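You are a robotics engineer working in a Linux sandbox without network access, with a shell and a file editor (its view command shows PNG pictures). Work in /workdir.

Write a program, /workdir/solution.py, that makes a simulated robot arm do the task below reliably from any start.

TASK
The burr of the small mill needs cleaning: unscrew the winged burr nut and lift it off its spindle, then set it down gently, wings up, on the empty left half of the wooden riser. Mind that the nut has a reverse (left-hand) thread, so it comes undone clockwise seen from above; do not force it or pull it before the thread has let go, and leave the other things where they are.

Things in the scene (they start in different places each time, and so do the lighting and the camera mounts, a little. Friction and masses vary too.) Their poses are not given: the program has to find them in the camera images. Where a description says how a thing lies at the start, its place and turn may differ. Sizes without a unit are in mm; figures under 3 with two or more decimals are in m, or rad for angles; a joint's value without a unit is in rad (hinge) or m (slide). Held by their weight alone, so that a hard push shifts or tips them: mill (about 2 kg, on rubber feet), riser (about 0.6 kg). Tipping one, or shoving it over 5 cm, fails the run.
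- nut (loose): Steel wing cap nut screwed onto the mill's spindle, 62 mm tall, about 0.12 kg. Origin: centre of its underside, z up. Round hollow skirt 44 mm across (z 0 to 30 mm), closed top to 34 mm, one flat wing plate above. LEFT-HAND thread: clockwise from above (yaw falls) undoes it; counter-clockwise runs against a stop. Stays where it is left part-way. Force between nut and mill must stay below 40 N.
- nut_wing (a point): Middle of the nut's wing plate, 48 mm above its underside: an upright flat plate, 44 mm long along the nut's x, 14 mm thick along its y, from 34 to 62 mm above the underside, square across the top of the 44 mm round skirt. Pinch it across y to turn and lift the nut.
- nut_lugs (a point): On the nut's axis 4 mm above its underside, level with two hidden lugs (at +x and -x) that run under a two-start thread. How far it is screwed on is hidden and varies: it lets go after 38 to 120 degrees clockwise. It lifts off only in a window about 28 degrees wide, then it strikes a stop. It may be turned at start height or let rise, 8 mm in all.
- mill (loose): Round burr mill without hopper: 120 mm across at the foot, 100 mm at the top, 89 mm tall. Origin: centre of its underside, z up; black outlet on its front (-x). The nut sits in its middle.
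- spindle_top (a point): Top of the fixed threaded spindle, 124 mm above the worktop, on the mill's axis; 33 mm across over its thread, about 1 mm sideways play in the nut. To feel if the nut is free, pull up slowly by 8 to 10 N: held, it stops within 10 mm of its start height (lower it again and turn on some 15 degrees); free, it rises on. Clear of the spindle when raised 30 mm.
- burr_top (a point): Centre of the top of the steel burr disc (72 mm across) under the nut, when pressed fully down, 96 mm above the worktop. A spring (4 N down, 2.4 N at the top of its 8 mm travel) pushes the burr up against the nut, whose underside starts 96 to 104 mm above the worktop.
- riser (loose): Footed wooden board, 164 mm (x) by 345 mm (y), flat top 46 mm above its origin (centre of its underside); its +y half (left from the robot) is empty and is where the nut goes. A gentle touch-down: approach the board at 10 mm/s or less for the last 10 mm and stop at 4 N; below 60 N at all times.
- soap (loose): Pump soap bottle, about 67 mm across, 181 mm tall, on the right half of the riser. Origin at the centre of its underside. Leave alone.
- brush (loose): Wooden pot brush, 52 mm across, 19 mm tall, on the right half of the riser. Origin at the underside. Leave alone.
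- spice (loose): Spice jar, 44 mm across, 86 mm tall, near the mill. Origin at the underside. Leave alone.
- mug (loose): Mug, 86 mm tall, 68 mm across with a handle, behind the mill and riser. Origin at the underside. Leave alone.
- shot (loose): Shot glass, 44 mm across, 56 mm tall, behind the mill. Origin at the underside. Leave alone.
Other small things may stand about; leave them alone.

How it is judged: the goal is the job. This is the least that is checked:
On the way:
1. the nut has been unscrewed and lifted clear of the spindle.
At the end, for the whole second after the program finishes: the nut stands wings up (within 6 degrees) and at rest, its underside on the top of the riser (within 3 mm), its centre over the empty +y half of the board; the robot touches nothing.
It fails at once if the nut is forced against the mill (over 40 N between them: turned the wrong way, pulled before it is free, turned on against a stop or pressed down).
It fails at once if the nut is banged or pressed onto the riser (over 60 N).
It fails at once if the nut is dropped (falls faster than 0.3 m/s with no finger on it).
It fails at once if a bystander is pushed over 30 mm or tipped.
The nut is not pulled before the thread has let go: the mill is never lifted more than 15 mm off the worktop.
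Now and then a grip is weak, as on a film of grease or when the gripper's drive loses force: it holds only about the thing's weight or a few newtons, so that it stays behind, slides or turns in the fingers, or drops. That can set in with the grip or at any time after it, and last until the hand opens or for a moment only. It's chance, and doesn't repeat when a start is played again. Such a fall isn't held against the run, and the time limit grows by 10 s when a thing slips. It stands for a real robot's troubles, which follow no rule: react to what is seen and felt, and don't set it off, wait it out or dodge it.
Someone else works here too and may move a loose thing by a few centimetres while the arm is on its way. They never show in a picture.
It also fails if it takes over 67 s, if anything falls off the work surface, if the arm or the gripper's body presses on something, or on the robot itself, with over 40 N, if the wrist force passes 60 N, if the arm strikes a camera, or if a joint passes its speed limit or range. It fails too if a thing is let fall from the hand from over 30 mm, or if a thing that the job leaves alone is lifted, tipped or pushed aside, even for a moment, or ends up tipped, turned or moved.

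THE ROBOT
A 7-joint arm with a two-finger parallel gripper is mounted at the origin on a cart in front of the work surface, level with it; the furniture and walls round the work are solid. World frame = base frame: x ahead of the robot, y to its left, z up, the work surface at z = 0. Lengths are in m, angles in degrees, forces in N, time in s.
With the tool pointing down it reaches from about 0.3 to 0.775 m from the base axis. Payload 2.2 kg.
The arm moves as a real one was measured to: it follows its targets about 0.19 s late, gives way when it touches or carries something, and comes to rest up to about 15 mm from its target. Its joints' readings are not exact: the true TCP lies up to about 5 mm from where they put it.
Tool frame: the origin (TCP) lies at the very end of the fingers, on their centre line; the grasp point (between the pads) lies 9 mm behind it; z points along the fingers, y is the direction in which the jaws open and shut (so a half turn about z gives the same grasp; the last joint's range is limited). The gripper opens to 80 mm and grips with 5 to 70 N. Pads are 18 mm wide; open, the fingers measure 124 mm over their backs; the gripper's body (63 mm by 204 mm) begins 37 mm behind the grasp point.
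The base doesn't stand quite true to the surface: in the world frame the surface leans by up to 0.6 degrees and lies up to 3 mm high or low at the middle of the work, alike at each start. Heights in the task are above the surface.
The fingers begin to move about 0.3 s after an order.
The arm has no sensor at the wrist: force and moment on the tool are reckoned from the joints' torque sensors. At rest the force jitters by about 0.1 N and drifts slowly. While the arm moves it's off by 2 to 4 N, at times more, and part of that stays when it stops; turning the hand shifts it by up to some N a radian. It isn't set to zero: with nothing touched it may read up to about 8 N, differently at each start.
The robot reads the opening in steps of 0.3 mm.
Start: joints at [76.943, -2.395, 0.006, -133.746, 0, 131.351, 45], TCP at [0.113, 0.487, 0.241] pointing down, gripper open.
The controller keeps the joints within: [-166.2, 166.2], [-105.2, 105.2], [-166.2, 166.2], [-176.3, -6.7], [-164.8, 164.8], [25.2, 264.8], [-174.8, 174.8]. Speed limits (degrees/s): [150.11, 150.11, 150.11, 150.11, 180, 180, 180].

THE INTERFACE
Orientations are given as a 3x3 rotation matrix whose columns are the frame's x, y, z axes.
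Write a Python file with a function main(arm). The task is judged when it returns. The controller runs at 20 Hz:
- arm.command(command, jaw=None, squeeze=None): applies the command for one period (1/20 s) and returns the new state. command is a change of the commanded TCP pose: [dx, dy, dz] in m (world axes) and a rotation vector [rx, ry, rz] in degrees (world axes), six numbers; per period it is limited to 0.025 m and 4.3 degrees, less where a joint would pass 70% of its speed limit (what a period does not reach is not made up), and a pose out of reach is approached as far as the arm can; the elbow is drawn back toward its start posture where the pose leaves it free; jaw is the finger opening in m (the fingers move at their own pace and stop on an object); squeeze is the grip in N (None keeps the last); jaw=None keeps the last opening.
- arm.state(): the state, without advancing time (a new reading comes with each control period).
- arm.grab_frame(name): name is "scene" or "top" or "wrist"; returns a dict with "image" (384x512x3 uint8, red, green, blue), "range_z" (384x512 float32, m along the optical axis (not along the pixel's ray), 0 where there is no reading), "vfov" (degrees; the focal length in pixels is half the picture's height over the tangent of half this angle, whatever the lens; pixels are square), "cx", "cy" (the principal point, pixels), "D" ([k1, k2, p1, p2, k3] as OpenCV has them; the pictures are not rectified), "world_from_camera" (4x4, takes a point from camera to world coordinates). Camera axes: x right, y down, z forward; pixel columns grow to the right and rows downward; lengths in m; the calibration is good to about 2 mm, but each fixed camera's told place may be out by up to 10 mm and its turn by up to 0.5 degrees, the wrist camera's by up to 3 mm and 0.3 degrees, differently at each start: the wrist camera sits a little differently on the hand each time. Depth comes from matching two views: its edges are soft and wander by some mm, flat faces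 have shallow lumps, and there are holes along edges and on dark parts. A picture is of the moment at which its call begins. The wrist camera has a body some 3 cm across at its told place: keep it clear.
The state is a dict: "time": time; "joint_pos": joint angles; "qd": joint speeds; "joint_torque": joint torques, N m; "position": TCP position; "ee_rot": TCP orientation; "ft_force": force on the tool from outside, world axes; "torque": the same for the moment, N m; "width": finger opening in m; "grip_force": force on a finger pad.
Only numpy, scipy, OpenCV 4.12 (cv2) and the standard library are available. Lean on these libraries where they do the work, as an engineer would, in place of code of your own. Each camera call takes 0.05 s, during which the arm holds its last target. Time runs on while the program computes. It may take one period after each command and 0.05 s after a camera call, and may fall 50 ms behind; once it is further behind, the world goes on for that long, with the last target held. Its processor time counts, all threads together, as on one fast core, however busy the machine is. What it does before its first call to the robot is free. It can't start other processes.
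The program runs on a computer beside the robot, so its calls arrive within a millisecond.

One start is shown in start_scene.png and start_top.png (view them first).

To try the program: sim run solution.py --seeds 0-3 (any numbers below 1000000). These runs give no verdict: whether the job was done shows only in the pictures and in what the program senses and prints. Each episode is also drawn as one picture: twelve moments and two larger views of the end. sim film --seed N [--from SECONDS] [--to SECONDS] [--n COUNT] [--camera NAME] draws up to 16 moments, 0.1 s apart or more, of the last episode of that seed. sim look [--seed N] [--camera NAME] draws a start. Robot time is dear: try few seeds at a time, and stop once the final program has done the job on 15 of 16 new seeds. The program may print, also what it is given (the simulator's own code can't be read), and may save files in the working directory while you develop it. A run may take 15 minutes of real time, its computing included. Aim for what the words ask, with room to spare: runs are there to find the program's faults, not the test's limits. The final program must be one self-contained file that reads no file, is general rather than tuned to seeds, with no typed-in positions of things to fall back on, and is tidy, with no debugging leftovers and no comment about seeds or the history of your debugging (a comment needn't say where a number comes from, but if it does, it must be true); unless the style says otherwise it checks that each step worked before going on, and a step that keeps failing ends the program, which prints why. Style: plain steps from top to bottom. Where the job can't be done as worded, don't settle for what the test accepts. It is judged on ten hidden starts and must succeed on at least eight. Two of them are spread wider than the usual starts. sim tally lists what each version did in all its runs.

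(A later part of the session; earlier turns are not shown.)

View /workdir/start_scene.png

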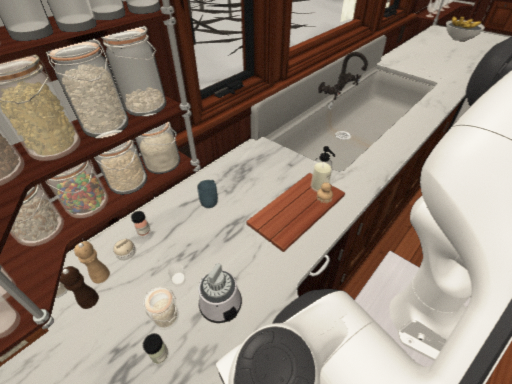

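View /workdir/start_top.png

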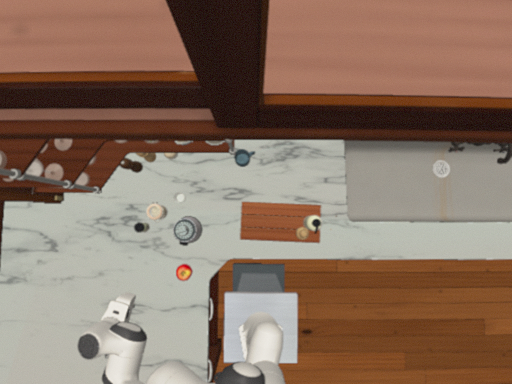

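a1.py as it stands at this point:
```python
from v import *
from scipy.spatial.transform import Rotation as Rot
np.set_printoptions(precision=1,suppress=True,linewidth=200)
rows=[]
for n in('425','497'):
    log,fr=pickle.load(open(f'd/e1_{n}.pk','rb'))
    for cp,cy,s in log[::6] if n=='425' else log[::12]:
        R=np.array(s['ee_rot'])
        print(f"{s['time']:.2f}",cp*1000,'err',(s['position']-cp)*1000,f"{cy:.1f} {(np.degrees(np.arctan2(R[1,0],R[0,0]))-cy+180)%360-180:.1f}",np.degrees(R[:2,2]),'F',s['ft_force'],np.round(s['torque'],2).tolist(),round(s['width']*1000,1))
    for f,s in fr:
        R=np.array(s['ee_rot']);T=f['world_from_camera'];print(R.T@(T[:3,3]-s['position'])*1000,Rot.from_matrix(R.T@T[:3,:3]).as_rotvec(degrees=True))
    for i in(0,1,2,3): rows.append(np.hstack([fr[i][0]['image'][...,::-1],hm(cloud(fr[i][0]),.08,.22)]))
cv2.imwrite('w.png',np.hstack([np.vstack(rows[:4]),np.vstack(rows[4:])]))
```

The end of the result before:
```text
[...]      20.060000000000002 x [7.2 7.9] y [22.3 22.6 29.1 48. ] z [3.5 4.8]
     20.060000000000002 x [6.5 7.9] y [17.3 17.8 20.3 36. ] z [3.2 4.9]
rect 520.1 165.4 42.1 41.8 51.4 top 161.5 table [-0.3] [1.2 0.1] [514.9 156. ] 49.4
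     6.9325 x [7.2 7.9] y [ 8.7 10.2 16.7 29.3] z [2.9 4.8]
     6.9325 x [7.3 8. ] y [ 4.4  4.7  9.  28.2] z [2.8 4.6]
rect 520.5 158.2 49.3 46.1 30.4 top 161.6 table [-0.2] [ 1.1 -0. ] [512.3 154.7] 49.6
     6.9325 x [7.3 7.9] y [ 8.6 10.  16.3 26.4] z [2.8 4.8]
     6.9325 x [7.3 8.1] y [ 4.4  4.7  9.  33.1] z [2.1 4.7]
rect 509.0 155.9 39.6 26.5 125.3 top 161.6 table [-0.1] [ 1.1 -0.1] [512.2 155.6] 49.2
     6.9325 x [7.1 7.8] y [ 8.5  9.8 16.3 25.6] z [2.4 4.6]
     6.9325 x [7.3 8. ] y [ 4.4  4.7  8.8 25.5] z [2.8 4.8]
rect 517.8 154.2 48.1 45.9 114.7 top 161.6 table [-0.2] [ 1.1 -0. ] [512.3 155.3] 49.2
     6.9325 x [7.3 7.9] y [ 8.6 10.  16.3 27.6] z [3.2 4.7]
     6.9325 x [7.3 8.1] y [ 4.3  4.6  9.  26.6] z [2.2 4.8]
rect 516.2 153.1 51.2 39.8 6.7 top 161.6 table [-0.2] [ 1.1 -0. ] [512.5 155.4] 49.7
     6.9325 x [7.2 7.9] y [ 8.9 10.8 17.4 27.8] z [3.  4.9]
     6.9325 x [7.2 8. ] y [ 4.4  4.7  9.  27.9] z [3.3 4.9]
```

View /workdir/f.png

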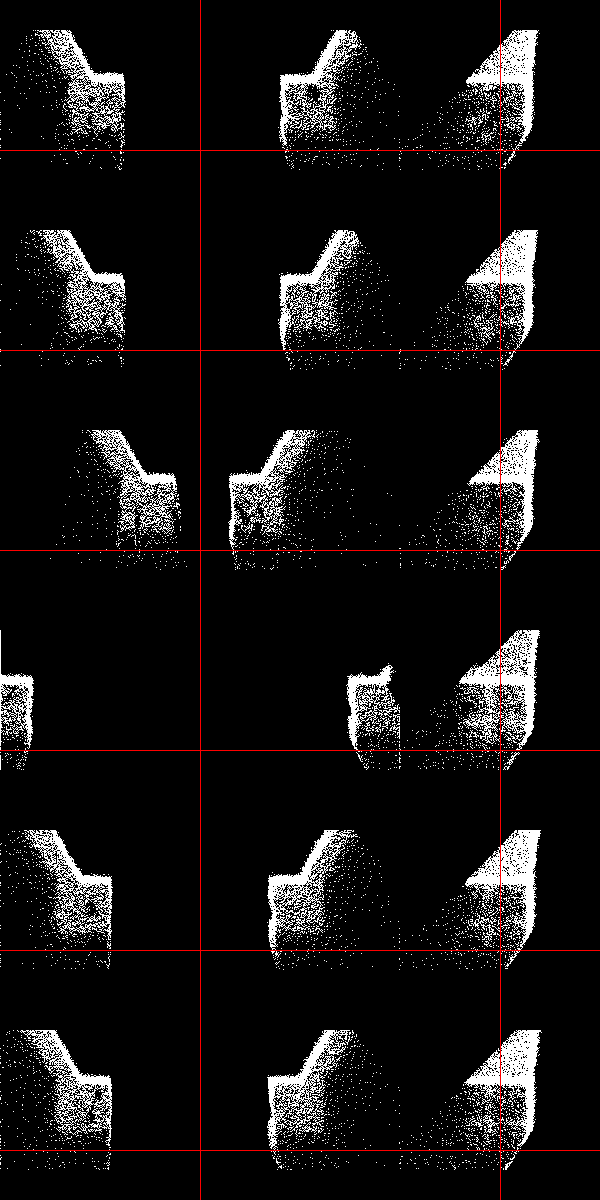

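```bash
cd /workdir; cat > solution.py <<'E'
"""Unscrew the mill's left-hand wing nut and stand it on the empty half of the riser.

Lengths are in m, angles in degrees, forces in N.
"""
from collections import namedtuple

import cv2
import numpy as np
from scipy.spatial import cKDTree
from scipy.spatial.transform import Rotation

DT = 0.05
UP = np.array([0.0, 0.0, 1.0])

# The things.
NUT_HEIGHT = 0.062
WING_LENGTH, WING_THICKNESS = 0.044, 0.014
NUT_SEAT = 0.104            # the nut's underside on the fully risen burr
SPINDLE_TOP = 0.124
RISER_TOP, RISER_WIDTH, RISER_LENGTH = 0.046, 0.164, 0.345
FIRST_TURN, NEXT_TURN, LAST_TURN = 44.0, 15.0, 140.0

# The hand.
OPEN = 0.040
SQUEEZE = 40.0
GRIP_DEPTH = 0.021          # fingertips below the top of the wing
FINGER_FACE = 0.0078        # tool x of the fingertips' side that faces the wrist camera
LOOK_HEIGHT = 0.24
TEST_PULL = 8.0
TWIST_LIMIT = 0.35          # N m
SLIP = 0.003

Wing = namedtuple("Wing", "top yaw")     # middle of the wing's top face; its direction


class Failed(Exception):
    """A step cannot be done; the message says why."""


def wrap(angle, period=360.0):
    return (angle + period / 2) % period - period / 2


def bearing(point):
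    return np.degrees(np.arctan2(point[1], point[0]))


# ---------------------------------------------------------------- the robot

class Robot:
    """Keeps the commanded pose (tool down, at a yaw) and turns pictures into points."""

    def __init__(self, arm):
        self.arm = arm
        self.state = arm.state()
        self.target = self.position.copy()
        self.target_yaw = bearing(self.rotation[:, 0])
        self.target_rotation = Rotation.from_matrix(self.rotation)
        self.camera_error = np.zeros(3)      # in the tool frame
        self.rays = {}

    @property
    def position(self):
        return np.array(self.state["position"])

    @property
    def rotation(self):
        return np.array(self.state["ee_rot"])

    @property
    def yaw(self):
        return self.target_yaw + wrap(bearing(self.rotation[:, 0]) - self.target_yaw)

    @property
    def push(self):
        """Upward force on the tool; it has an offset, so only changes count."""
        return self.state["ft_force"][2]

    @property
    def twist(self):
        return self.state["joint_torque"][6]

    def step(self, shift=(0, 0, 0), turn=0.0, **grip):
        self.target = self.target + shift
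        self.target_yaw += turn
        rotation = Rotation.from_euler("xz", [180, self.target_yaw], degrees=True)
        change = (rotation * self.target_rotation.inv()).as_rotvec(degrees=True)
        self.target_rotation = rotation
        self.state = self.arm.command([*shift, *change], **grip)

    def wait(self, seconds, **grip):
        for _ in range(round(seconds / DT)):
            self.step(**grip)

    def glide(self, shift, turn=0.0, speed=0.25, **grip):
        """Moves the target smoothly, at about the given mean speed."""
        seconds = max(np.linalg.norm(shift) / speed, abs(turn) / 52.0, 0.15) + 0.1
        phase = np.linspace(0, 1, int(np.ceil(seconds / DT)) + 1)
        for share in np.diff(phase ** 2 * (3 - 2 * phase)):
            self.step(share * np.asarray(shift), share * turn, **grip)

    def move(self, goal, yaw=None, speed=0.25, within=0.003, **grip):
        """Goes to a pose, then trims the target until the arm really is there."""
        yaw = self.target_yaw if yaw is None else yaw
        self.glide(goal - self.position, yaw - self.target_yaw, speed, **grip)
        self.wait(0.25)
        for _ in range(25):
            error = goal - self.position
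            if np.linalg.norm(error) < within:
                break
            self.step(np.clip(0.2 * error, -0.001, 0.001))

    def jaws(self, width):
        """Opens or shuts the fingers and waits until they have stopped."""
        self.wait(0.45, jaw=width, squeeze=SQUEEZE)
        for _ in range(15):
            before = self.state["width"]
            self.wait(0.1)
            if abs(self.state["width"] - before) < 0.0005:
                break

    def see(self, camera, stride=1):
        """A picture as world points (NaN where there is no depth), and the camera's place."""
        self.state = self.arm.state()
        frame = self.arm.grab_frame(camera)
        depth = frame["range_z"][::stride, ::stride]
        if (camera, stride) not in self.rays:
            rows, columns = frame["range_z"].shape
            focal = rows / 2 / np.tan(np.radians(frame["vfov"]) / 2)
            lens = np.array([[focal, 0, frame["cx"]], [0, focal, frame["cy"]], [0, 0, 1]])
            pixels = np.dstack(np.meshgrid(np.arange(0.0, columns, stride), np.arange(0.0, rows, stride)))
            flat = cv2.undistortPoints(pixels.reshape(-1, 1, 2), lens, np.asarray(frame["D"], float))
            self.rays[camera, stride] = np.dstack([flat.reshape(pixels.shape), np.ones(depth.shape)])
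        pose = np.asarray(frame["world_from_camera"])
        eye = pose[:3, 3] - (self.rotation @ self.camera_error if camera == "wrist" else 0.0)
        points = self.rays[camera, stride] * np.where(depth > 0, depth, np.nan)[..., None]
        return points @ pose[:3, :3].T + eye, eye

    def in_tool(self, points):
        return (points - self.position) @ self.rotation


# ---------------------------------------------------------------- seeing

def fit_plane(points, tolerance):
    """Coefficients of z = a x + b y + c through most of the points."""
    if len(points) < 100:
        raise Failed("too little of a surface is in view")
    basis = np.c_[points[:, :2], np.ones(len(points))]
    keep = np.abs(points[:, 2] - np.median(points[:, 2])) < 3 * tolerance
    for _ in range(3):
        plane = np.linalg.lstsq(basis[keep], points[keep, 2], rcond=None)[0]
        keep = np.abs(basis @ plane - points[:, 2]) < tolerance
    return plane


def height_over(plane, points):
    return points[..., 2] - points[..., :2] @ plane[:2] - plane[2]


def blobs(mask, least):
    """The connected patches of a mask, rid of specks and threads, as masks."""
    mask = cv2.morphologyEx(mask.astype(np.uint8), cv2.MORPH_OPEN, np.ones((3, 3), np.uint8))
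    count, labels, stats, _ = cv2.connectedComponentsWithStats(mask)
    return [labels == i for i in range(1, count) if stats[i, cv2.CC_STAT_AREA] >= least]


def rectangle(points):
    """Centre, length, width and direction of the least rectangle round points, from above."""
    centre, (length, width), angle = cv2.minAreaRect(np.float32(points[:, :2] * 1000))
    if length < width:
        length, width, angle = width, length, angle + 90
    return np.array(centre) / 1000, length / 1000, width / 1000, angle


def survey(robot):
    """The top camera's points, with heights over the worktop; NaN beyond the arm's reach."""
    points, _ = robot.see("top")
    reach = np.hypot(points[..., 0], points[..., 1])
    points[~((reach > 0.25) & (reach < 0.85) & (points[..., 0] > 0.15))] = np.nan
    worktop = fit_plane(points[np.abs(points[..., 2]) < 0.025], 0.007)
    points[..., 2] = height_over(worktop, points)
    return points


def find_mill(points):
    """The place where the heights best match the outline of the mill with its nut."""
    points = points[points[..., 2] < 0.25]
    tree = cKDTree(points[:, :2])
    best, place = 0.02, None
    for peak in points[(points[:, 2] > 0.135) & (points[:, 2] < 0.18)]:
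        near = points[tree.query_ball_point(peak[:2], 0.075)]
        radius = np.linalg.norm(near[:, :2] - peak[:2], axis=1)
        outline = np.interp(radius, [0.012, 0.025, 0.045, 0.065], [0.15, 0.105, 0.085, 0.0])
        misfit = np.mean(np.abs(near[:, 2] - outline))
        if len(near) > 300 and misfit < best:
            best, place = misfit, peak[:2]
    if place is None:
        raise Failed("the mill is not in the top camera's picture")
    return place


def find_riser_spot(points):
    """The middle of the riser's +y half, measured from its empty end."""
    for patch in blobs(np.abs(points[..., 2] - RISER_TOP) < 0.014, 1000):
        centre, length, width, angle = rectangle(points[patch])
        if abs(width - RISER_WIDTH) < 0.04 and abs(length - RISER_LENGTH) < 0.08:
            along = np.array([np.cos(np.radians(angle)), np.sin(np.radians(angle))])
            return centre + along * np.sign(along[1]) * (length / 2 - RISER_LENGTH / 4)
    raise Failed("the riser is not in the top camera's picture")


def calibrate_wrist_camera(robot):
    """Finds the error in the camera's told place from where it shows the open fingertips."""
    points = robot.in_tool(robot.see("wrist", 2)[0])
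    tips = points[(np.abs(points[..., 2] + 0.009) < 0.005) & (np.abs(points[..., 0]) < 0.02)]
    left, right = tips[tips[:, 1] < 0], tips[tips[:, 1] > 0]
    if min(len(left), len(right)) < 30:
        raise Failed("the wrist camera does not show the fingers")
    across = (np.percentile(left[:, 1], 95) + np.percentile(right[:, 1], 5)) / 2
    robot.camera_error = robot.camera_error + [np.percentile(tips[:, 0], 70) - FINGER_FACE, across, 0.0]


def find_wing(robot, base, rise=(-0.01, 0.04)):
    """The top face of a nut that stands about `base` high, from the wrist camera, or None."""
    points, _ = robot.see("wrist", 2)
    height = points[..., 2] - base - NUT_HEIGHT
    band = (height > rise[0]) & (height < rise[1]) & (robot.in_tool(points)[..., 2] > 0.006)
    for patch in blobs(band, 80):
        level = np.percentile(points[patch, 2], 75)
        for face in blobs(patch & (np.abs(points[..., 2] - level) < 0.003), 60):
            centre, length, width, angle = rectangle(points[face])
            if abs(length - WING_LENGTH) < 0.008 and abs(width - WING_THICKNESS) < 0.005:
                return Wing(np.r_[centre, np.median(points[face, 2])], angle)
    return None


def wing_depth(robot):
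    """How far the wing's top lies behind the fingertips; None if it is not between them."""
    points = robot.in_tool(robot.see("wrist", 2)[0])
    x, y, z = np.moveaxis(points, -1, 0)
    depths = -z[(np.abs(y) < 0.004) & (x > -0.005) & (x < 0.016) & (z > -0.04) & (z < 0.0)]
    return np.median(depths) if len(depths) > 25 else None


def worktop_height(robot):
    """Height of the worktop under the hand."""
    points, _ = robot.see("wrist", 2)
    plane = fit_plane(points[np.abs(points[..., 2]) < 0.02][::5], 0.003)
    return plane @ [*robot.position[:2], 1.0]


# ---------------------------------------------------------------- steps

def grip_wing(robot, wing, yaw, base):
    """Lines up over the wing, goes down round it and grips. Returns the wing and its depth."""
    for _ in range(4):
        yaw += wrap(wing.yaw - yaw, 180)
        robot.move(wing.top + 0.02 * UP, yaw, within=0.002, jaw=OPEN)
        wing = find_wing(robot, base)
        if wing is None:
            raise Failed("the nut's wing is out of sight")
        if np.linalg.norm((wing.top - robot.position)[:2]) > 0.006 or abs(wrap(wing.yaw - yaw, 180)) > 6:
            continue
        yaw += wrap(wing.yaw - yaw, 180)
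        robot.move(wing.top - GRIP_DEPTH * UP, yaw - 1.0, speed=0.06, within=0.0012)
        robot.jaws(0.0)
        depth = wing_depth(robot)
        if depth is not None and abs(robot.state["width"] - WING_THICKNESS) < 0.003:
            return Wing(wing.top, yaw), depth
        robot.jaws(OPEN)
    raise Failed("the wing could not be gripped")


def turn_to(robot, yaw):
    """Turns the gripped nut clockwise; stops and returns False if it resists."""
    rest = robot.twist
    while robot.target_yaw > yaw + 0.01:
        robot.step(turn=-min(1.5, robot.target_yaw - yaw))
        if abs(robot.twist - rest) > TWIST_LIMIT:
            robot.step(turn=min(4.0, robot.yaw - robot.target_yaw + 2))
            return False
    robot.wait(0.3)
    return True


def pull_to(robot, height):
    """Draws the hand slowly up to a height; stops and returns False if the nut is held."""
    rest = robot.push
    for _ in range(120):
        pull = rest - robot.push
        if pull > TEST_PULL:
            return False
        if robot.position[2] > height:
            return True
        robot.step(UP * DT * np.interp(pull, [3, TEST_PULL], [0.025, 0.008]))
    return False


def lower_to(robot, height):
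    for _ in range(40):
        if robot.position[2] < height + 0.001:
            break
        robot.step(-UP * DT * 0.025)


def main(arm):
    robot = Robot(arm)
    points = survey(robot)
    mill, spot = find_mill(points), find_riser_spot(points)
    robot.move(np.r_[mill, LOOK_HEIGHT], bearing(mill) + 110, within=0.01, jaw=OPEN)
    calibrate_wrist_camera(robot)
    worktop = worktop_height(robot)
    wing = find_wing(robot, worktop + 0.096)
    print(robot.state['time'], mill, spot, robot.camera_error, worktop, wing)
    wing, depth = grip_wing(robot, wing, robot.yaw, worktop + 0.096)
    print(robot.state['time'], wing, depth, robot.position)
    start = robot.position[2]
    for turn in np.arange(FIRST_TURN, LAST_TURN, NEXT_TURN):
        ok = turn_to(robot, wing.yaw - turn)
        free = pull_to(robot, start + 0.04)
        print(robot.state['time'], turn, ok, free, robot.position[2] - start, wing_depth(robot))
        if free or not ok:
            break
        lower_to(robot, start + 0.002)
    if not free:
        return
    robot.move(np.r_[spot, robot.position[2]], robot.target_yaw + bearing(spot) - bearing(mill), within=0.01)
    print(robot.state['time'], wing_depth(robot))
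    robot.move(np.r_[spot, worktop + RISER_TOP + NUT_HEIGHT - depth + 0.016], speed=0.1)
    rest = robot.push
    for _ in range(100):
        robot.step(-UP * DT * 0.008)
        if robot.push - rest > 4:
            break
    print(robot.state['time'], wing_depth(robot))
    robot.jaws(OPEN)
    robot.move(robot.position + 0.06 * UP)
    print(robot.state['time'], find_wing(robot, worktop + RISER_TOP))
E
cat > rec.txt <<'E'

_main=main
class _Rec:
    def __init__(s,a): s.a=a;s.log=[];s.fr=[];s.c=np.zeros(4)
    def state(s): return s.a.state()
    def command(s,c,**k):
        r=s.a.command(c,**k);s.c=s.c+[c[0],c[1],c[2],c[5]];s.log.append((s.c,r));return r
    def grab_frame(s,n):
        st=s.a.state();f=s.a.grab_frame(n);s.fr.append((n,f,st));return f
def main(arm):
    import pickle
    np.set_printoptions(precision=4,suppress=True)
    r=_Rec(arm)
    try: _main(r)
    finally:
        n='d/r%d.pk'%(abs(r.fr[0][1]['cx'])*1000%100000);print(n);pickle.dump((r.log,r.fr),open(n,'wb'))
E
cat > off.py <<'E'
import pickle,numpy as np,solution as S,time
np.set_printoptions(precision=4,suppress=True)
class A:
    def __init__(s,o):s.o=o
    def state(s):return s.o['state']
    def grab_frame(s,n):return s.o[n]
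for k in range(6):
    r=S.Robot(A(pickle.load(open(f'd/s{k}.pk','rb'))));t=time.time();p=S.survey(r);print(S.find_mill(p),S.find_riser_spot(p),time.time()-t);S.calibrate_wrist_camera(r);print(r.camera_error)
for n in('425','497'):
    for f,s in pickle.load(open(f'd/e1_{n}.pk','rb'))[1]:
        r=S.Robot(A(dict(state=s,wrist=f)));S.calibrate_wrist_camera(r);t=time.time();print(r.camera_error,S.find_wing(r,.096),S.worktop_height(r),time.time()-t)
E
python3 off.py
```

```text
[0.5223 0.0767] [ 0.5771 -0.1037] 0.08761787414550781
[ 0.0011 -0.0003  0.    ]
[0.5178 0.2521] [ 0.6548 -0.0745] 0.06924080848693848
[-0.0014 -0.0002  0.    ]
[0.4254 0.3217] [ 0.4259 -0.031 ] 0.061467647552490234
[-0.0007  0.0006  0.    ]
[0.4974 0.1688] [ 0.5979 -0.0496] 0.06542086601257324
[-0.0003 -0.0024  0.    ]
[0.5048 0.1549] [ 0.5589 -0.0281] 0.05688357353210449
[0.003  0.0002 0.    ]
[0.552  0.1333] [ 0.5109 -0.1108] 0.06564188003540039
[ 0.0011 -0.0005  0.    ]
[-0.0009  0.0007  0.    ] Wing(top=array([0.4229, 0.3161, 0.1625]), yaw=151.09640884399414) 0.0002822184802811784 0.006738185882568359
[-0.0007  0.0005  0.    ] Wing(top=array([0.4233, 0.3157, 0.1624]), yaw=148.58637619018555) 0.0001741859950765397 0.00803065299987793
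[-0.0006  0.0005  0.    ] Wing(top=array([0.424 , 0.3163, 0.1624]), yaw=150.38909530639648) 0.0001056058708157493 0.005593061447143555
[-0.0006  0.0004  0.    ] Wing(top=array([0.4233, 0.3162, 0.1624]), yaw=151.43439483642578) 8.111774294619102e-05 0.0065839290618896484
[-0.0005  0.0005  0.    ] Wing(top=array([0.4234, 0.3154, 0.1623]), yaw=149.67944717407227) 0.00010021219723753763 0.0059812068939208984
[-0.0006  0.0005  0.    ] Wing(top=array([0.4233, 0.3159, 0.1624]), yaw=150.25146865844727) 0.00020669317693640388 0.00614619255065918
[-0.0006  0.0006  0.    ] Wing(top=array([0.423 , 0.3161, 0.1623]), yaw=150.64693450927734) 9.977006867812124e-05 0.005787849426269531
[-0.0006  0.0004  0.    ] Wing(top=array([0.4237, 0.3158, 0.1623]), yaw=149.55202102661133) 9.619678645807726e-05 0.00580596923828125
[-0.0004 -0.0024  0.    ] Wing(top=array([0.5115, 0.1572, 0.1616]), yaw=148.68274688720703) -0.00015369865302334966 0.006133556365966797
[-0.0002 -0.0024  0.    ] Wing(top=array([0.5114, 0.1571, 0.1614]), yaw=147.64008331298828) -0.00023765162411774378 0.006710529327392578
[-0.0002 -0.0024  0.    ] Wing(top=array([0.5114, 0.1581, 0.1614]), yaw=150.4334487915039) -0.00031977797852220796 0.005895853042602539
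[-0.0002 -0.0026  0.    ] Wing(top=array([0.5112, 0.1576, 0.1614]), yaw=147.9965362548828) -0.0003627013111855773 0.007007598876953125
[-0.0001 -0.0026  0.    ] Wing(top=array([0.5117, 0.1576, 0.1614]), yaw=150.283447265625) -0.00035877366044997916 0.00612187385559082
[-0.0002 -0.0026  0.    ] Wing(top=array([0.5111, 0.158 , 0.1615]), yaw=148.74774932861328) -0.0002146993736892172 0.005588054656982422
[-0.0001 -0.0026  0.    ] Wing(top=array([0.5117, 0.1576, 0.1615]), yaw=150.08637619018555) -0.000357224070116971 0.005147695541381836
[-0.0001 -0.0027  0.    ] Wing(top=array([0.5115, 0.1574, 0.1615]), yaw=148.4897346496582) -0.0003454407100556573 0.005045890808105469
```

```bash
cd /workdir; cat solution.py rec.txt > dev.py; sim run dev.py --seeds 0-1
cat > lg.py <<'E'
import pickle,numpy as np,sys
np.set_printoptions(precision=1,suppress=True,linewidth=200)
log,fr=pickle.load(open(sys.argv[1],'rb'));a,b,n=float(sys.argv[2]),float(sys.argv[3]),int(sys.argv[4])
p0=log[0][1]['position'];y0=76.95
for c,s in log[::n]:
  if a<=s['time']<=b:
    R=s['ee_rot'];cp=p0+c[:3];cy=y0+c[3]
    print(f"{s['time']:.2f}",s['position']*1000,'lead',(cp-s['position'])*1000,f"{cy:.1f} {(np.degrees(np.arctan2(R[1,0],R[0,0]))-cy+180)%360-180:.1f}",np.degrees(R[:2,2]),'F',s['ft_force'],f"t7 {s['joint_torque'][6]:.2f} w {s['width']*1000:.1f} g {s['grip_force']:.0f}")
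E
```

```text
seed 0: ran (8.35 s)
  peaks (forces smoothed over 0.04 s; joint_speed as a share of its limit): {'wrist_N': 6.79, 'joint_speed': 0.59}
  printed:
    1.95 [0.4256 0.3166] [ 0.4258 -0.0311] [-0.0007  0.0004  0.    ] 0.0002649448911943965 Wing(top=array([0.4237, 0.3157, 0.1626]), yaw=148.44345474243164)
    5.7 Wing(top=array([0.4233, 0.316 , 0.1625]), yaw=np.float64(149.16392517089844)) 0.024198924235228285 [0.4229 0.3159 0.1383]
    7.0 44.0 False False 0.0008732158927498845 0.024117419120749956
    d/r54131.pk
seed 1: ran (9.85 s)
  peaks (forces smoothed over 0.04 s; joint_speed as a share of its limit): {'wrist_N': 9.54, 'joint_speed': 0.44}
  printed:
    2.5 [0.4975 0.1691] [ 0.5958 -0.0499] [-0.0002 -0.0025  0.    ] -0.0001243894855899822 Wing(top=array([0.5122, 0.1575, 0.1617]), yaw=149.51243591308594)
    6.65 Wing(top=array([0.5113, 0.1568, 0.1612]), yaw=np.float64(149.63642120361328)) 0.019742985130313404 [0.5121 0.1576 0.1415]
    8.5 44.0 False False 0.0022542748923507494 0.019759474790882286
    d/r54131.pk
seed 0 drawn, picture: /workdir/pics/film_12_0.png
seed 1 drawn, picture: /workdir/pics/film_12_1.png
2 run
```

```bash
cd /workdir; sed -i "s/abs(r.fr\[0\]\[1\]\['cx'\])\*1000%100000/abs(r.fr[0][1]['world_from_camera'][0][3])*1e8%100000/" rec.txt; python3 lg.py d/r54131.pk 2.4 9 1
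```

```text
2.40 [496.5 164.9 242.4] lead [ 1.   4.2 -2.4] 128.8 -0.7 [ 0.9 -0.4] F [ 0.9  3.1 -1.2] t7 -0.47 w 40.1 g 0
2.60 [496.5 167.4 241.8] lead [ 1.4  1.5 -3.5] 129.4 -1.0 [ 0.9 -0.5] F [ 0.4  2.7 -1.6] t7 -0.44 w 40.1 g 0
2.65 [496.5 167.6 241.8] lead [ 2.6  0.7 -8.1] 130.9 -2.5 [ 0.9 -0.5] F [ 0.6  2.6 -1.3] t7 -0.53 w 40.1 g 0
2.70 [496.5 167.6 241.7] lead [  4.4  -0.3 -14.7] 133.3 -4.6 [ 0.9 -0.5] F [ 0.4  2.7 -1.2] t7 -0.65 w 40.1 g 0
2.75 [496.4 167.4 241. ] lead [  6.6  -1.4 -22.2] 136.1 -6.8 [ 0.8 -0.5] F [ 0.8  2.9 -1.1] t7 -0.75 w 40.1 g 0
2.80 [496.2 167.  239.3] lead [  9.   -2.2 -29.4] 139.2 -8.6 [ 0.6 -0.5] F [ 0.5  4.2 -0.5] t7 -0.81 w 40.1 g 0
2.85 [496.6 166.3 236.3] lead [ 11.   -2.9 -35.3] 142.2 -9.9 [ 0.4 -0.5] F [0.6 3.  1.2] t7 -0.75 w 40.1 g 0
2.90 [497.9 165.5 231.8] lead [ 11.7  -3.3 -39. ] 145.0 -10.5 [ 0.4 -0.4] F [-0.7  3.5  1.2] t7 -0.64 w 40.1 g 0
2.95 [500.  164.5 225.9] lead [ 11.4  -3.3 -39.8] 147.4 -10.3 [ 0.4 -0.3] F [-0.9  2.7  2.2] t7 -0.52 w 40.1 g 0
3.00 [502.3 163.2 218.5] lead [ 10.2  -2.7 -37. ] 148.9 -9.3 [ 0.3 -0.3] F [0.9 2.3 0.8] t7 -0.55 w 40.1 g 0
3.05 [504.5 161.8 210.3] lead [  8.5  -1.5 -30.5] 149.5 -7.4 [ 0.3 -0.3] F [2.8 3.3 1.4] t7 -0.63 w 40.1 g 0
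3.10 [506.3 160.2 201.8] lead [  6.7   0.  -22. ] 149.5 -5.2 [ 0.2 -0.5] F [ 0.5  3.7 -0.1] t7 -0.37 w 40.1 g 0
3.15 [507.4 158.7 193.9] lead [  5.5   1.5 -14.1] 149.5 -3.5 [ 0.  -0.6] F [ 2.6  4.8 -0.5] t7 -0.54 w 40.1 g 0
3.20 [508.1 157.4 187.5] lead [ 4.9  2.8 -7.7] 149.5 -2.4 [-0.1 -0.8] F [2.3 3.  0.1] t7 -0.50 w 40.1 g 0
3.25 [508.4 156.6 182.9] lead [ 4.6  3.6 -3.1] 149.5 -1.7 [-0.3 -0.9] F [ 3.1  3.5 -1.4] t7 -0.64 w 40.1 g 0
3.30 [508.6 156.3 180.1] lead [ 4.4  3.9 -0.3] 149.5 -1.3 [-0.4 -1.1] F [ 1.5  2.9 -0.3] t7 -0.54 w 40.1 g 0
3.35 [508.7 156.5 179. ] lead [5.  4.  1.1] 149.5 -1.0 [-0.5 -1.1] F [ 0.7  3.3 -0. ] t7 -0.55 w 40.1 g 0
3.40 [509. 157. 179.] lead [5.4 3.7 1.6] 149.5 -0.8 [-0.5 -1. ] F [0.2 3.1 0.6] t7 -0.53 w 40.1 g 0
3.45 [509.7 157.6 179.6] lead [5.4 3.2 1.6] 149.5 -0.7 [-0.4 -1. ] F [0.4 3.5 0.4] t7 -0.56 w 40.1 g 0
3.50 [510.5 158.2 180.4] lead [5.  2.6 1.2] 149.5 -0.6 [-0.3 -0.9] F [ 1.2  3.7 -1.3] t7 -0.62 w 40.1 g 0
3.55 [511.5 158.7 181.2] lead [4.4 2.  0.7] 149.5 -0.6 [-0.2 -0.8] F [ 2.   4.6 -1.8] t7 -0.74 w 40.1 g 0
3.65 [513.1 159.3 182.6] lead [ 2.8  1.3 -1.2] 149.5 -0.5 [-0.  -0.6] F [ 1.5  4.  -2.2] t7 -0.66 w 40.1 g 0
3.70 [513.7 159.5 183.1] lead [ 2.2  1.1 -3. ] 149.5 -0.5 [ 0.  -0.6] F [ 1.4  4.1 -2.9] t7 -0.64 w 40.1 g 0
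3.75 [514.  159.4 183.3] lead [ 1.8  1.1 -5.2] 149.4 -0.5 [ 0.  -0.5] F [ 1.6  4.5 -3. ] t7 -0.68 w 40.1 g 0
3.80 [514.1 159.4 183.2] lead [ 1.8  1.  -7.8] 149.4 -0.4 [ 0.  -0.5] F [ 1.1  4.9 -3.4] t7 -0.69 w 40.1 g 0
3.85 [514.  159.3 183. ] lead [  1.8   0.9 -10.7] 149.3 -0.4 [-0.  -0.5] F [ 1.2  5.  -3.1] t7 -0.68 w 40.1 g 0
3.90 [513.9 159.3 182.5] lead [  2.    0.8 -13.6] 149.3 -0.3 [-0.1 -0.5] F [ 1.1  4.9 -1.8] t7 -0.65 w 40.1 g 0
3.95 [513.7 159.1 181.4] lead [  2.1   0.8 -16.2] 149.2 -0.3 [-0.2 -0.5] F [ 1.6  4.9 -0.9] t7 -0.68 w 40.1 g 0
4.00 [513.8 159.  179.8] lead [  2.1   0.7 -18.4] 149.1 -0.2 [-0.2 -0.5] F [ 1.1  4.8 -0.7] t7 -0.62 w 40.1 g 0
4.05 [514.1 158.9 177.6] lead [  1.7   0.6 -20.1] 149.0 -0.1 [-0.2 -0.5] F [ 0.8  5.  -0.2] t7 -0.59 w 40.1 g 0
4.10 [514.6 158.7 174.8] lead [  1.3   0.6 -20.9] 148.9 -0.1 [-0.2 -0.6] F [ 1.3  5.5 -1.4] t7 -0.64 w 40.1 g 0
4.15 [515.1 158.6 171.4] lead [  0.7   0.6 -21.1] 148.9 0.0 [-0.2 -0.6] F [ 1.5  4.8 -0.1] t7 -0.58 w 40.1 g 0
4.20 [515.5 158.3 167.7] lead [  0.3   0.7 -20.4] 148.8 0.1 [-0.2 -0.7] F [ 1.5  3.2 -0. ] t7 -0.48 w 40.1 g 0
4.25 [515.9 158.1 163.7] lead [ -0.    0.8 -19. ] 148.7 0.1 [-0.2 -0.8] F [ 1.1  3.6 -0.2] t7 -0.47 w 40.1 g 0
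4.30 [516.  158.  159.6] lead [ -0.2   0.9 -16.9] 148.7 0.1 [-0.2 -0.8] F [0.9 4.3 0.4] t7 -0.49 w 40.1 g 0
4.35 [516.2 157.7 155.7] lead [ -0.4   1.1 -14.4] 148.7 0.1 [-0.2 -0.9] F [-0.5  4.8 -0.8] t7 -0.41 w 40.1 g 0
4.40 [516.3 157.6 152.2] lead [ -0.5   1.2 -11.3] 148.7 0.1 [-0.3 -0.9] F [ 0.   4.  -0.9] t7 -0.39 w 40.1 g 0
4.45 [516.4 157.4 149.2] lead [-0.6  1.4 -8.3] 148.7 0.1 [-0.3 -1. ] F [ 0.4  2.6 -1.3] t7 -0.31 w 40.1 g 0
4.50 [516.4 157.3 146.9] lead [-0.6  1.5 -6. ] 148.7 0.1 [-0.4 -1. ] F [ 1.2  2.  -0.6] t7 -0.33 w 40.1 g 0
4.55 [516.4 157.2 145.2] lead [-0.6  1.6 -4.3] 148.7 0.1 [-0.4 -1. ] F [ 1.1  3.1 -1.3] t7 -0.37 w 40.1 g 0
4.60 [516.3 157.1 144.2] lead [-0.5  1.6 -3.3] 148.7 0.1 [-0.4 -1. ] F [ 0.9  2.8 -0.7] t7 -0.33 w 40.1 g 0
4.65 [516.3 157.1 143.9] lead [-0.5  1.6 -3. ] 148.7 0.1 [-0.5 -1. ] F [ 0.7  2.5 -0.3] t7 -0.30 w 40.1 g 0
4.70 [516.3 157.2 143.8] lead [-1.5  1.5 -3.6] 148.7 0.1 [-0.5 -0.9] F [ 0.6  2.7 -0.1] t7 -0.29 w 40.1 g 0
4.75 [516.3 157.3 143.7] lead [-2.5  1.3 -4.3] 148.7 0.1 [-0.5 -0.9] F [ 0.7  2.9 -0.1] t7 -0.29 w 40.1 g 0
4.80 [516.3 157.3 143.7] lead [-3.5  1.2 -4.9] 148.7 0.0 [-0.5 -0.8] F [ 0.9  3.  -0. ] t7 -0.30 w 40.1 g 0
4.85 [516.3 157.5 143.6] lead [-4.5  0.9 -5.5] 148.7 0.0 [-0.5 -0.8] F [1.1 2.6 0.5] t7 -0.27 w 40.1 g 0
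4.90 [516.1 157.7 143.3] lead [-5.3  0.6 -5.9] 148.7 0.1 [-0.5 -0.7] F [1.  2.6 0.7] t7 -0.24 w 40.1 g 0
4.95 [515.8 157.8 142.9] lead [-5.9  0.3 -6.1] 148.7 0.1 [-0.5 -0.7] F [1.4 2.  0.2] t7 -0.23 w 40.1 g 0
5.00 [515.2 157.9 142.2] lead [-6.3  0.  -6. ] 148.7 0.1 [-0.5 -0.7] F [1.2 1.7 0.4] t7 -0.17 w 40.1 g 0
5.05 [514.5 157.9 141.4] lead [-6.3 -0.2 -5.5] 148.7 0.1 [-0.5 -0.6] F [1.7 2.6 0.7] t7 -0.24 w 40.1 g 0
5.10 [513.7 157.9 140.5] lead [-6.1 -0.4 -4.8] 148.7 0.1 [-0.5 -0.6] F [2.3 3.  0.8] t7 -0.30 w 40.1 g 0
5.15 [512.9 157.9 139.6] lead [-5.8 -0.6 -4. ] 148.7 0.1 [-0.6 -0.6] F [2.6 3.5 1.6] t7 -0.34 w 40.1 g 0
5.20 [512.1 157.7 138.7] lead [-5.3 -0.7 -3. ] 148.7 0.1 [-0.6 -0.5] F [2.6 3.9 1.7] t7 -0.35 w 40.1 g 0
5.25 [511.4 157.6 137.9] lead [-4.8 -0.8 -1.9] 148.7 0.1 [-0.6 -0.5] F [2.5 4.6 1.5] t7 -0.38 w 40.1 g 0
5.30 [510.9 157.5 137.3] lead [-4.3 -0.8 -0.8] 148.7 0.1 [-0.7 -0.5] F [2.4 4.4 1.5] t7 -0.35 w 40.1 g 0
5.35 [510.5 157.4 136.9] lead [-3.8 -0.8  0.1] 148.7 0.1 [-0.7 -0.5] F [2.5 4.3 1.7] t7 -0.38 w 40.1 g 0
5.40 [510.4 157.3 136.8] lead [-3.5 -0.8  1. ] 148.7 0.1 [-0.7 -0.4] F [2.6 4.3 2. ] t7 -0.37 w 40.1 g 0
5.45 [510.4 157.2 136.7] lead [-3.3 -0.8  1.8] 148.7 0.0 [-0.7 -0.4] F [2.4 4.1 2.2] t7 -0.33 w 40.1 g 0
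5.50 [510.4 157.  136.6] lead [-3.1 -0.8  2.5] 148.7 0.0 [-0.7 -0.4] F [2.4 4.1 2. ] t7 -0.34 w 40.1 g 0
5.55 [510.4 156.9 136.6] lead [-3.  -0.7  3.3] 148.7 -0.0 [-0.8 -0.4] F [2.5 4.4 1.9] t7 -0.37 w 40.1 g 0
5.60 [510.5 156.8 136.6] lead [-2.8 -0.6  4. ] 148.7 -0.0 [-0.8 -0.3] F [1.9 4.5 1.8] t7 -0.33 w 40.1 g 0
5.65 [510.5 156.7 136.8] lead [-2.7 -0.5  4.6] 148.7 -0.0 [-0.8 -0.3] F [1.7 4.3 1.4] t7 -0.31 w 40.1 g 0
5.70 [510.7 156.7 137.1] lead [-2.7 -0.5  5. ] 148.7 -0.1 [-0.7 -0.2] F [1.5 4.2 1.6] t7 -0.28 w 40.1 g 0
5.75 [510.8 156.8 137.5] lead [-2.7 -0.5  5.2] 148.7 -0.1 [-0.7 -0.2] F [1.7 4.  1.5] t7 -0.27 w 40.1 g 0
5.80 [511.  156.8 138. ] lead [-2.8 -0.6  5.2] 148.7 -0.1 [-0.7 -0.1] F [1.5 3.3 1.1] t7 -0.22 w 40.1 g 0
5.85 [511.2 156.9 138.6] lead [-2.9 -0.6  5. ] 148.7 -0.1 [-0.6 -0.1] F [1.1 3.1 0.6] t7 -0.16 w 40.1 g 0
5.90 [511.5 157.  139.3] lead [-3.1 -0.8  4.6] 148.7 -0.1 [-0.5 -0. ] F [0.5 3.7 0.2] t7 -0.17 w 40.1 g 0
5.95 [511.6 157.2 139.9] lead [-3.3 -0.9  4. ] 148.7 -0.1 [-0.5  0. ] F [ 0.2  3.9 -0. ] t7 -0.16 w 40.1 g 0
6.00 [511.8 157.3 140.5] lead [-3.5 -1.   3.4] 148.7 -0.1 [-0.4  0.1] F [-0.6  3.3 -0. ] t7 -0.08 w 40.1 g 0
6.05 [512.  157.4 141. ] lead [-3.6 -1.1  3. ] 148.7 -0.1 [-0.4  0.1] F [0.2 3.2 0. ] t7 -0.11 w 40.1 g 0
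6.10 [512.  157.5 141.3] lead [-3.7 -1.3  2.6] 148.7 -0.1 [-0.4  0.2] F [ 0.3  3.5 -0.4] t7 -0.13 w 40.1 g 0
6.15 [512.1 157.5 141.5] lead [-3.8 -1.3  2.5] 148.7 -0.1 [-0.4  0.2] F [-0.   3.5 -0.5] t7 -0.11 w 40.1 g 0
6.20 [512.1 157.6 141.6] lead [-3.8 -1.4  2.4] 148.7 -0.1 [-0.4  0.2] F [-0.4  3.5 -0.5] t7 -0.08 w 40.1 g 0
6.25 [512.1 157.7 141.6] lead [-3.8 -1.4  2.4] 148.7 -0.1 [-0.4  0.3] F [-0.4  3.5 -0.5] t7 -0.06 w 37.8 g 0
6.30 [512.1 157.7 141.6] lead [-3.7 -1.5  2.4] 148.7 -0.1 [-0.4  0.3] F [-0.6  3.6 -0.7] t7 -0.06 w 33.9 g 0
6.35 [512.1 157.7 141.5] lead [-3.7 -1.5  2.4] 148.7 -0.1 [-0.4  0.3] F [-0.7  3.4 -0.8] t7 -0.02 w 29.2 g 0
6.40 [512.  157.7 141.5] lead [-3.7 -1.5  2.5] 148.7 -0.1 [-0.4  0.3] F [-0.8  3.5 -0.5] t7 -0.01 w 24.2 g 0
6.45 [512.  157.8 141.5] lead [-3.7 -1.5  2.5] 148.7 -0.1 [-0.4  0.3] F [-0.7  3.6 -0.5] t7 -0.02 w 19.5 g 0
6.50 [512.  157.7 141.5] lead [-3.7 -1.5  2.5] 148.7 -0.1 [-0.4  0.3] F [-1.   3.  -0.5] t7 -0.01 w 14.5 g 0
6.55 [512.1 157.6 141.5] lead [-3.8 -1.4  2.5] 148.7 -0.1 [-0.4  0.3] F [ 0.1  3.8 -0.5] t7 -0.05 w 13.9 g 40
6.60 [512.1 157.7 141.5] lead [-3.7 -1.4  2.5] 148.7 -0.1 [-0.4  0.3] F [-0.   3.7 -0.7] t7 -0.03 w 13.9 g 40
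6.65 [512.1 157.6 141.5] lead [-3.7 -1.4  2.5] 148.7 -0.1 [-0.4  0.3] F [ 0.2  3.9 -0.5] t7 -0.05 w 13.9 g 40
6.75 [512.1 157.6 141.5] lead [-3.7 -1.4  2.5] 147.2 1.5 [-0.4  0.3] F [ 0.1  3.9 -0.4] t7 -0.02 w 13.9 g 40
6.80 [512.1 157.6 141.5] lead [-3.7 -1.4  2.5] 145.7 3.0 [-0.4  0.4] F [ 0.2  4.1 -0.5] t7 0.27 w 13.9 g 40
6.85 [512.1 157.5 141.5] lead [-3.8 -1.3  2.5] 144.2 4.1 [-0.4  0.4] F [-0.1  4.7 -0.7] t7 0.27 w 13.9 g 40
6.90 [512.1 157.5 141.5] lead [-3.8 -1.3  2.5] 142.7 4.9 [-0.4  0.4] F [ 0.5  4.2 -0.9] t7 0.19 w 13.9 g 40
6.95 [512.1 157.5 141.5] lead [-3.8 -1.3  2.4] 141.2 5.4 [-0.4  0.4] F [ 1.   4.5 -0. ] t7 0.12 w 13.9 g 40
7.00 [512.1 157.6 141.5] lead [-3.8 -1.3  2.4] 139.7 5.7 [-0.4  0.4] F [2.7 3.9 0.1] t7 0.02 w 13.9 g 40
7.05 [512.1 157.5 141.6] lead [-3.8 -1.3  2.4] 138.2 5.9 [-0.4  0.4] F [ 3.   2.9 -1.2] t7 0.07 w 13.9 g 40
7.10 [512.2 157.5 141.6] lead [-3.8 -1.3  2.3] 136.7 6.1 [-0.4  0.4] F [ 1.4  2.3 -0.7] t7 0.19 w 13.9 g 40
7.15 [512.2 157.5 141.7] lead [-3.9 -1.3  2.3] 135.2 6.1 [-0.4  0.4] F [ 1.2  2.4 -0.7] t7 0.19 w 13.9 g 40
7.20 [512.2 157.5 141.8] lead [-3.9 -1.3  2.2] 133.7 6.2 [-0.4  0.4] F [ 0.9  1.7 -1. ] t7 0.25 w 13.9 g 40
7.25 [512.2 157.6 141.8] lead [-3.9 -1.3  2.1] 132.2 6.2 [-0.4  0.4] F [ 0.3  1.9 -1.2] t7 0.27 w 13.9 g 40
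7.30 [512.2 157.6 141.9] lead [-3.9 -1.4  2.1] 130.7 6.3 [-0.4  0.4] F [ 0.4  1.7 -1.3] t7 0.27 w 13.9 g 40
7.35 [512.2 157.6 141.9] lead [-3.9 -1.3  2. ] 129.2 6.3 [-0.4  0.4] F [ 0.5  1.3 -0.4] t7 0.27 w 13.9 g 40
7.40 [512.3 157.6 142. ] lead [-3.9 -1.3  2. ] 127.7 6.3 [-0.4  0.4] F [ 1.   1.2 -0.3] t7 0.25 w 13.9 g 40
7.45 [512.3 157.6 142. ] lead [-3.9 -1.3  2. ] 126.2 6.3 [-0.4  0.4] F [-0.5  1.9 -0.9] t7 0.34 w 13.9 g 40
7.50 [512.2 157.6 142. ] lead [-3.9 -1.4  2. ] 130.2 0.8 [-0.4  0.4] F [-0.4  2.3 -0.6] t7 0.32 w 13.9 g 40
7.55 [512.3 157.6 142. ] lead [-4.  -1.3  3.2] 130.2 -0.4 [-0.4  0.4] F [-0.3  1.8 -0.6] t7 -0.29 w 13.9 g 40
7.60 [512.3 157.6 142. ] lead [-4.  -1.3  4.4] 130.2 -0.5 [-0.4  0.4] F [-0.1  2.  -0.6] t7 -0.13 w 13.9 g 40
7.65 [512.3 157.6 142.2] lead [-4.  -1.4  5.5] 130.2 -0.5 [-0.4  0.4] F [ 0.1  1.5 -0.7] t7 -0.13 w 13.9 g 40
7.70 [512.5 157.6 142.5] lead [-4.2 -1.4  6.5] 130.2 -0.5 [-0.3  0.4] F [ 0.3  1.6 -1.1] t7 -0.13 w 13.9 g 40
7.75 [512.6 157.6 142.8] lead [-4.2 -1.4  7.4] 130.2 -0.5 [-0.3  0.4] F [ 0.4  1.1 -2.1] t7 -0.14 w 13.9 g 40
7.80 [512.6 157.6 142.9] lead [-4.3 -1.3  8.5] 130.2 -0.4 [-0.3  0.3] F [ 0.5  1.4 -2.2] t7 -0.13 w 13.9 g 40
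7.85 [512.6 157.6 142.9] lead [-4.3 -1.3  9.8] 130.2 -0.4 [-0.3  0.3] F [ 0.5  1.5 -2.5] t7 -0.12 w 13.9 g 40
7.90 [512.7 157.6 143. ] lead [-4.3 -1.3 10.9] 130.2 -0.4 [-0.2  0.3] F [ 0.6  1.1 -3.4] t7 -0.10 w 13.9 g 40
7.95 [512.7 157.6 143.1] lead [-4.4 -1.3 12.1] 130.2 -0.3 [-0.2  0.3] F [ 0.7  0.7 -3.9] t7 -0.10 w 13.9 g 40
8.00 [512.7 157.5 143.2] lead [-4.4 -1.3 13.2] 130.2 -0.3 [-0.2  0.3] F [ 1.1  0.7 -4.6] t7 -0.10 w 13.9 g 40
8.05 [512.8 157.4 143.2] lead [-4.5 -1.1 14.3] 130.2 -0.3 [-0.2  0.3] F [ 0.9  0.7 -4.7] t7 -0.07 w 13.9 g 40
8.10 [512.9 157.2 143.4] lead [-4.5 -1.  15.2] 130.2 -0.3 [-0.2  0.2] F [ 1.   0.7 -5.1] t7 -0.08 w 13.9 g 40
8.15 [513.  157.  143.5] lead [-4.7 -0.8 16. ] 130.2 -0.2 [-0.2  0.2] F [ 1.1  1.4 -5.6] t7 -0.10 w 13.9 g 40
8.20 [513.  157.  143.5] lead [-4.7 -0.8 16.9] 130.2 -0.2 [-0.2  0.2] F [ 1.2  1.4 -6.1] t7 -0.09 w 13.9 g 40
8.25 [513.  157.  143.6] lead [-4.7 -0.7 17.7] 130.2 -0.2 [-0.2  0.2] F [ 1.3  1.6 -6.8] t7 -0.07 w 13.9 g 40
8.30 [513.  157.  143.6] lead [-4.7 -0.7 18.4] 130.2 -0.2 [-0.2  0.2] F [ 1.5  1.4 -7.1] t7 -0.04 w 13.9 g 40
8.35 [513.  157.  143.6] lead [-4.6 -0.7 19. ] 130.2 -0.2 [-0.2  0.2] F [ 1.7  1.3 -7.6] t7 -0.04 w 13.9 g 40
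8.40 [512.9 157.  143.7] lead [-4.6 -0.7 19.5] 130.2 -0.1 [-0.2  0.2] F [ 1.9  1.5 -8. ] t7 -0.03 w 13.9 g 40
8.45 [513.  157.  143.7] lead [-4.6 -0.7 20. ] 130.2 -0.1 [-0.2  0.2] F [ 2.   1.6 -8.5] t7 -0.03 w 13.9 g 40
8.50 [513.  156.9 143.7] lead [-4.6 -0.7 20.4] 130.2 -0.1 [-0.2  0.2] F [ 2.1  1.6 -8.7] t7 -0.02 w 13.9 g 40
```

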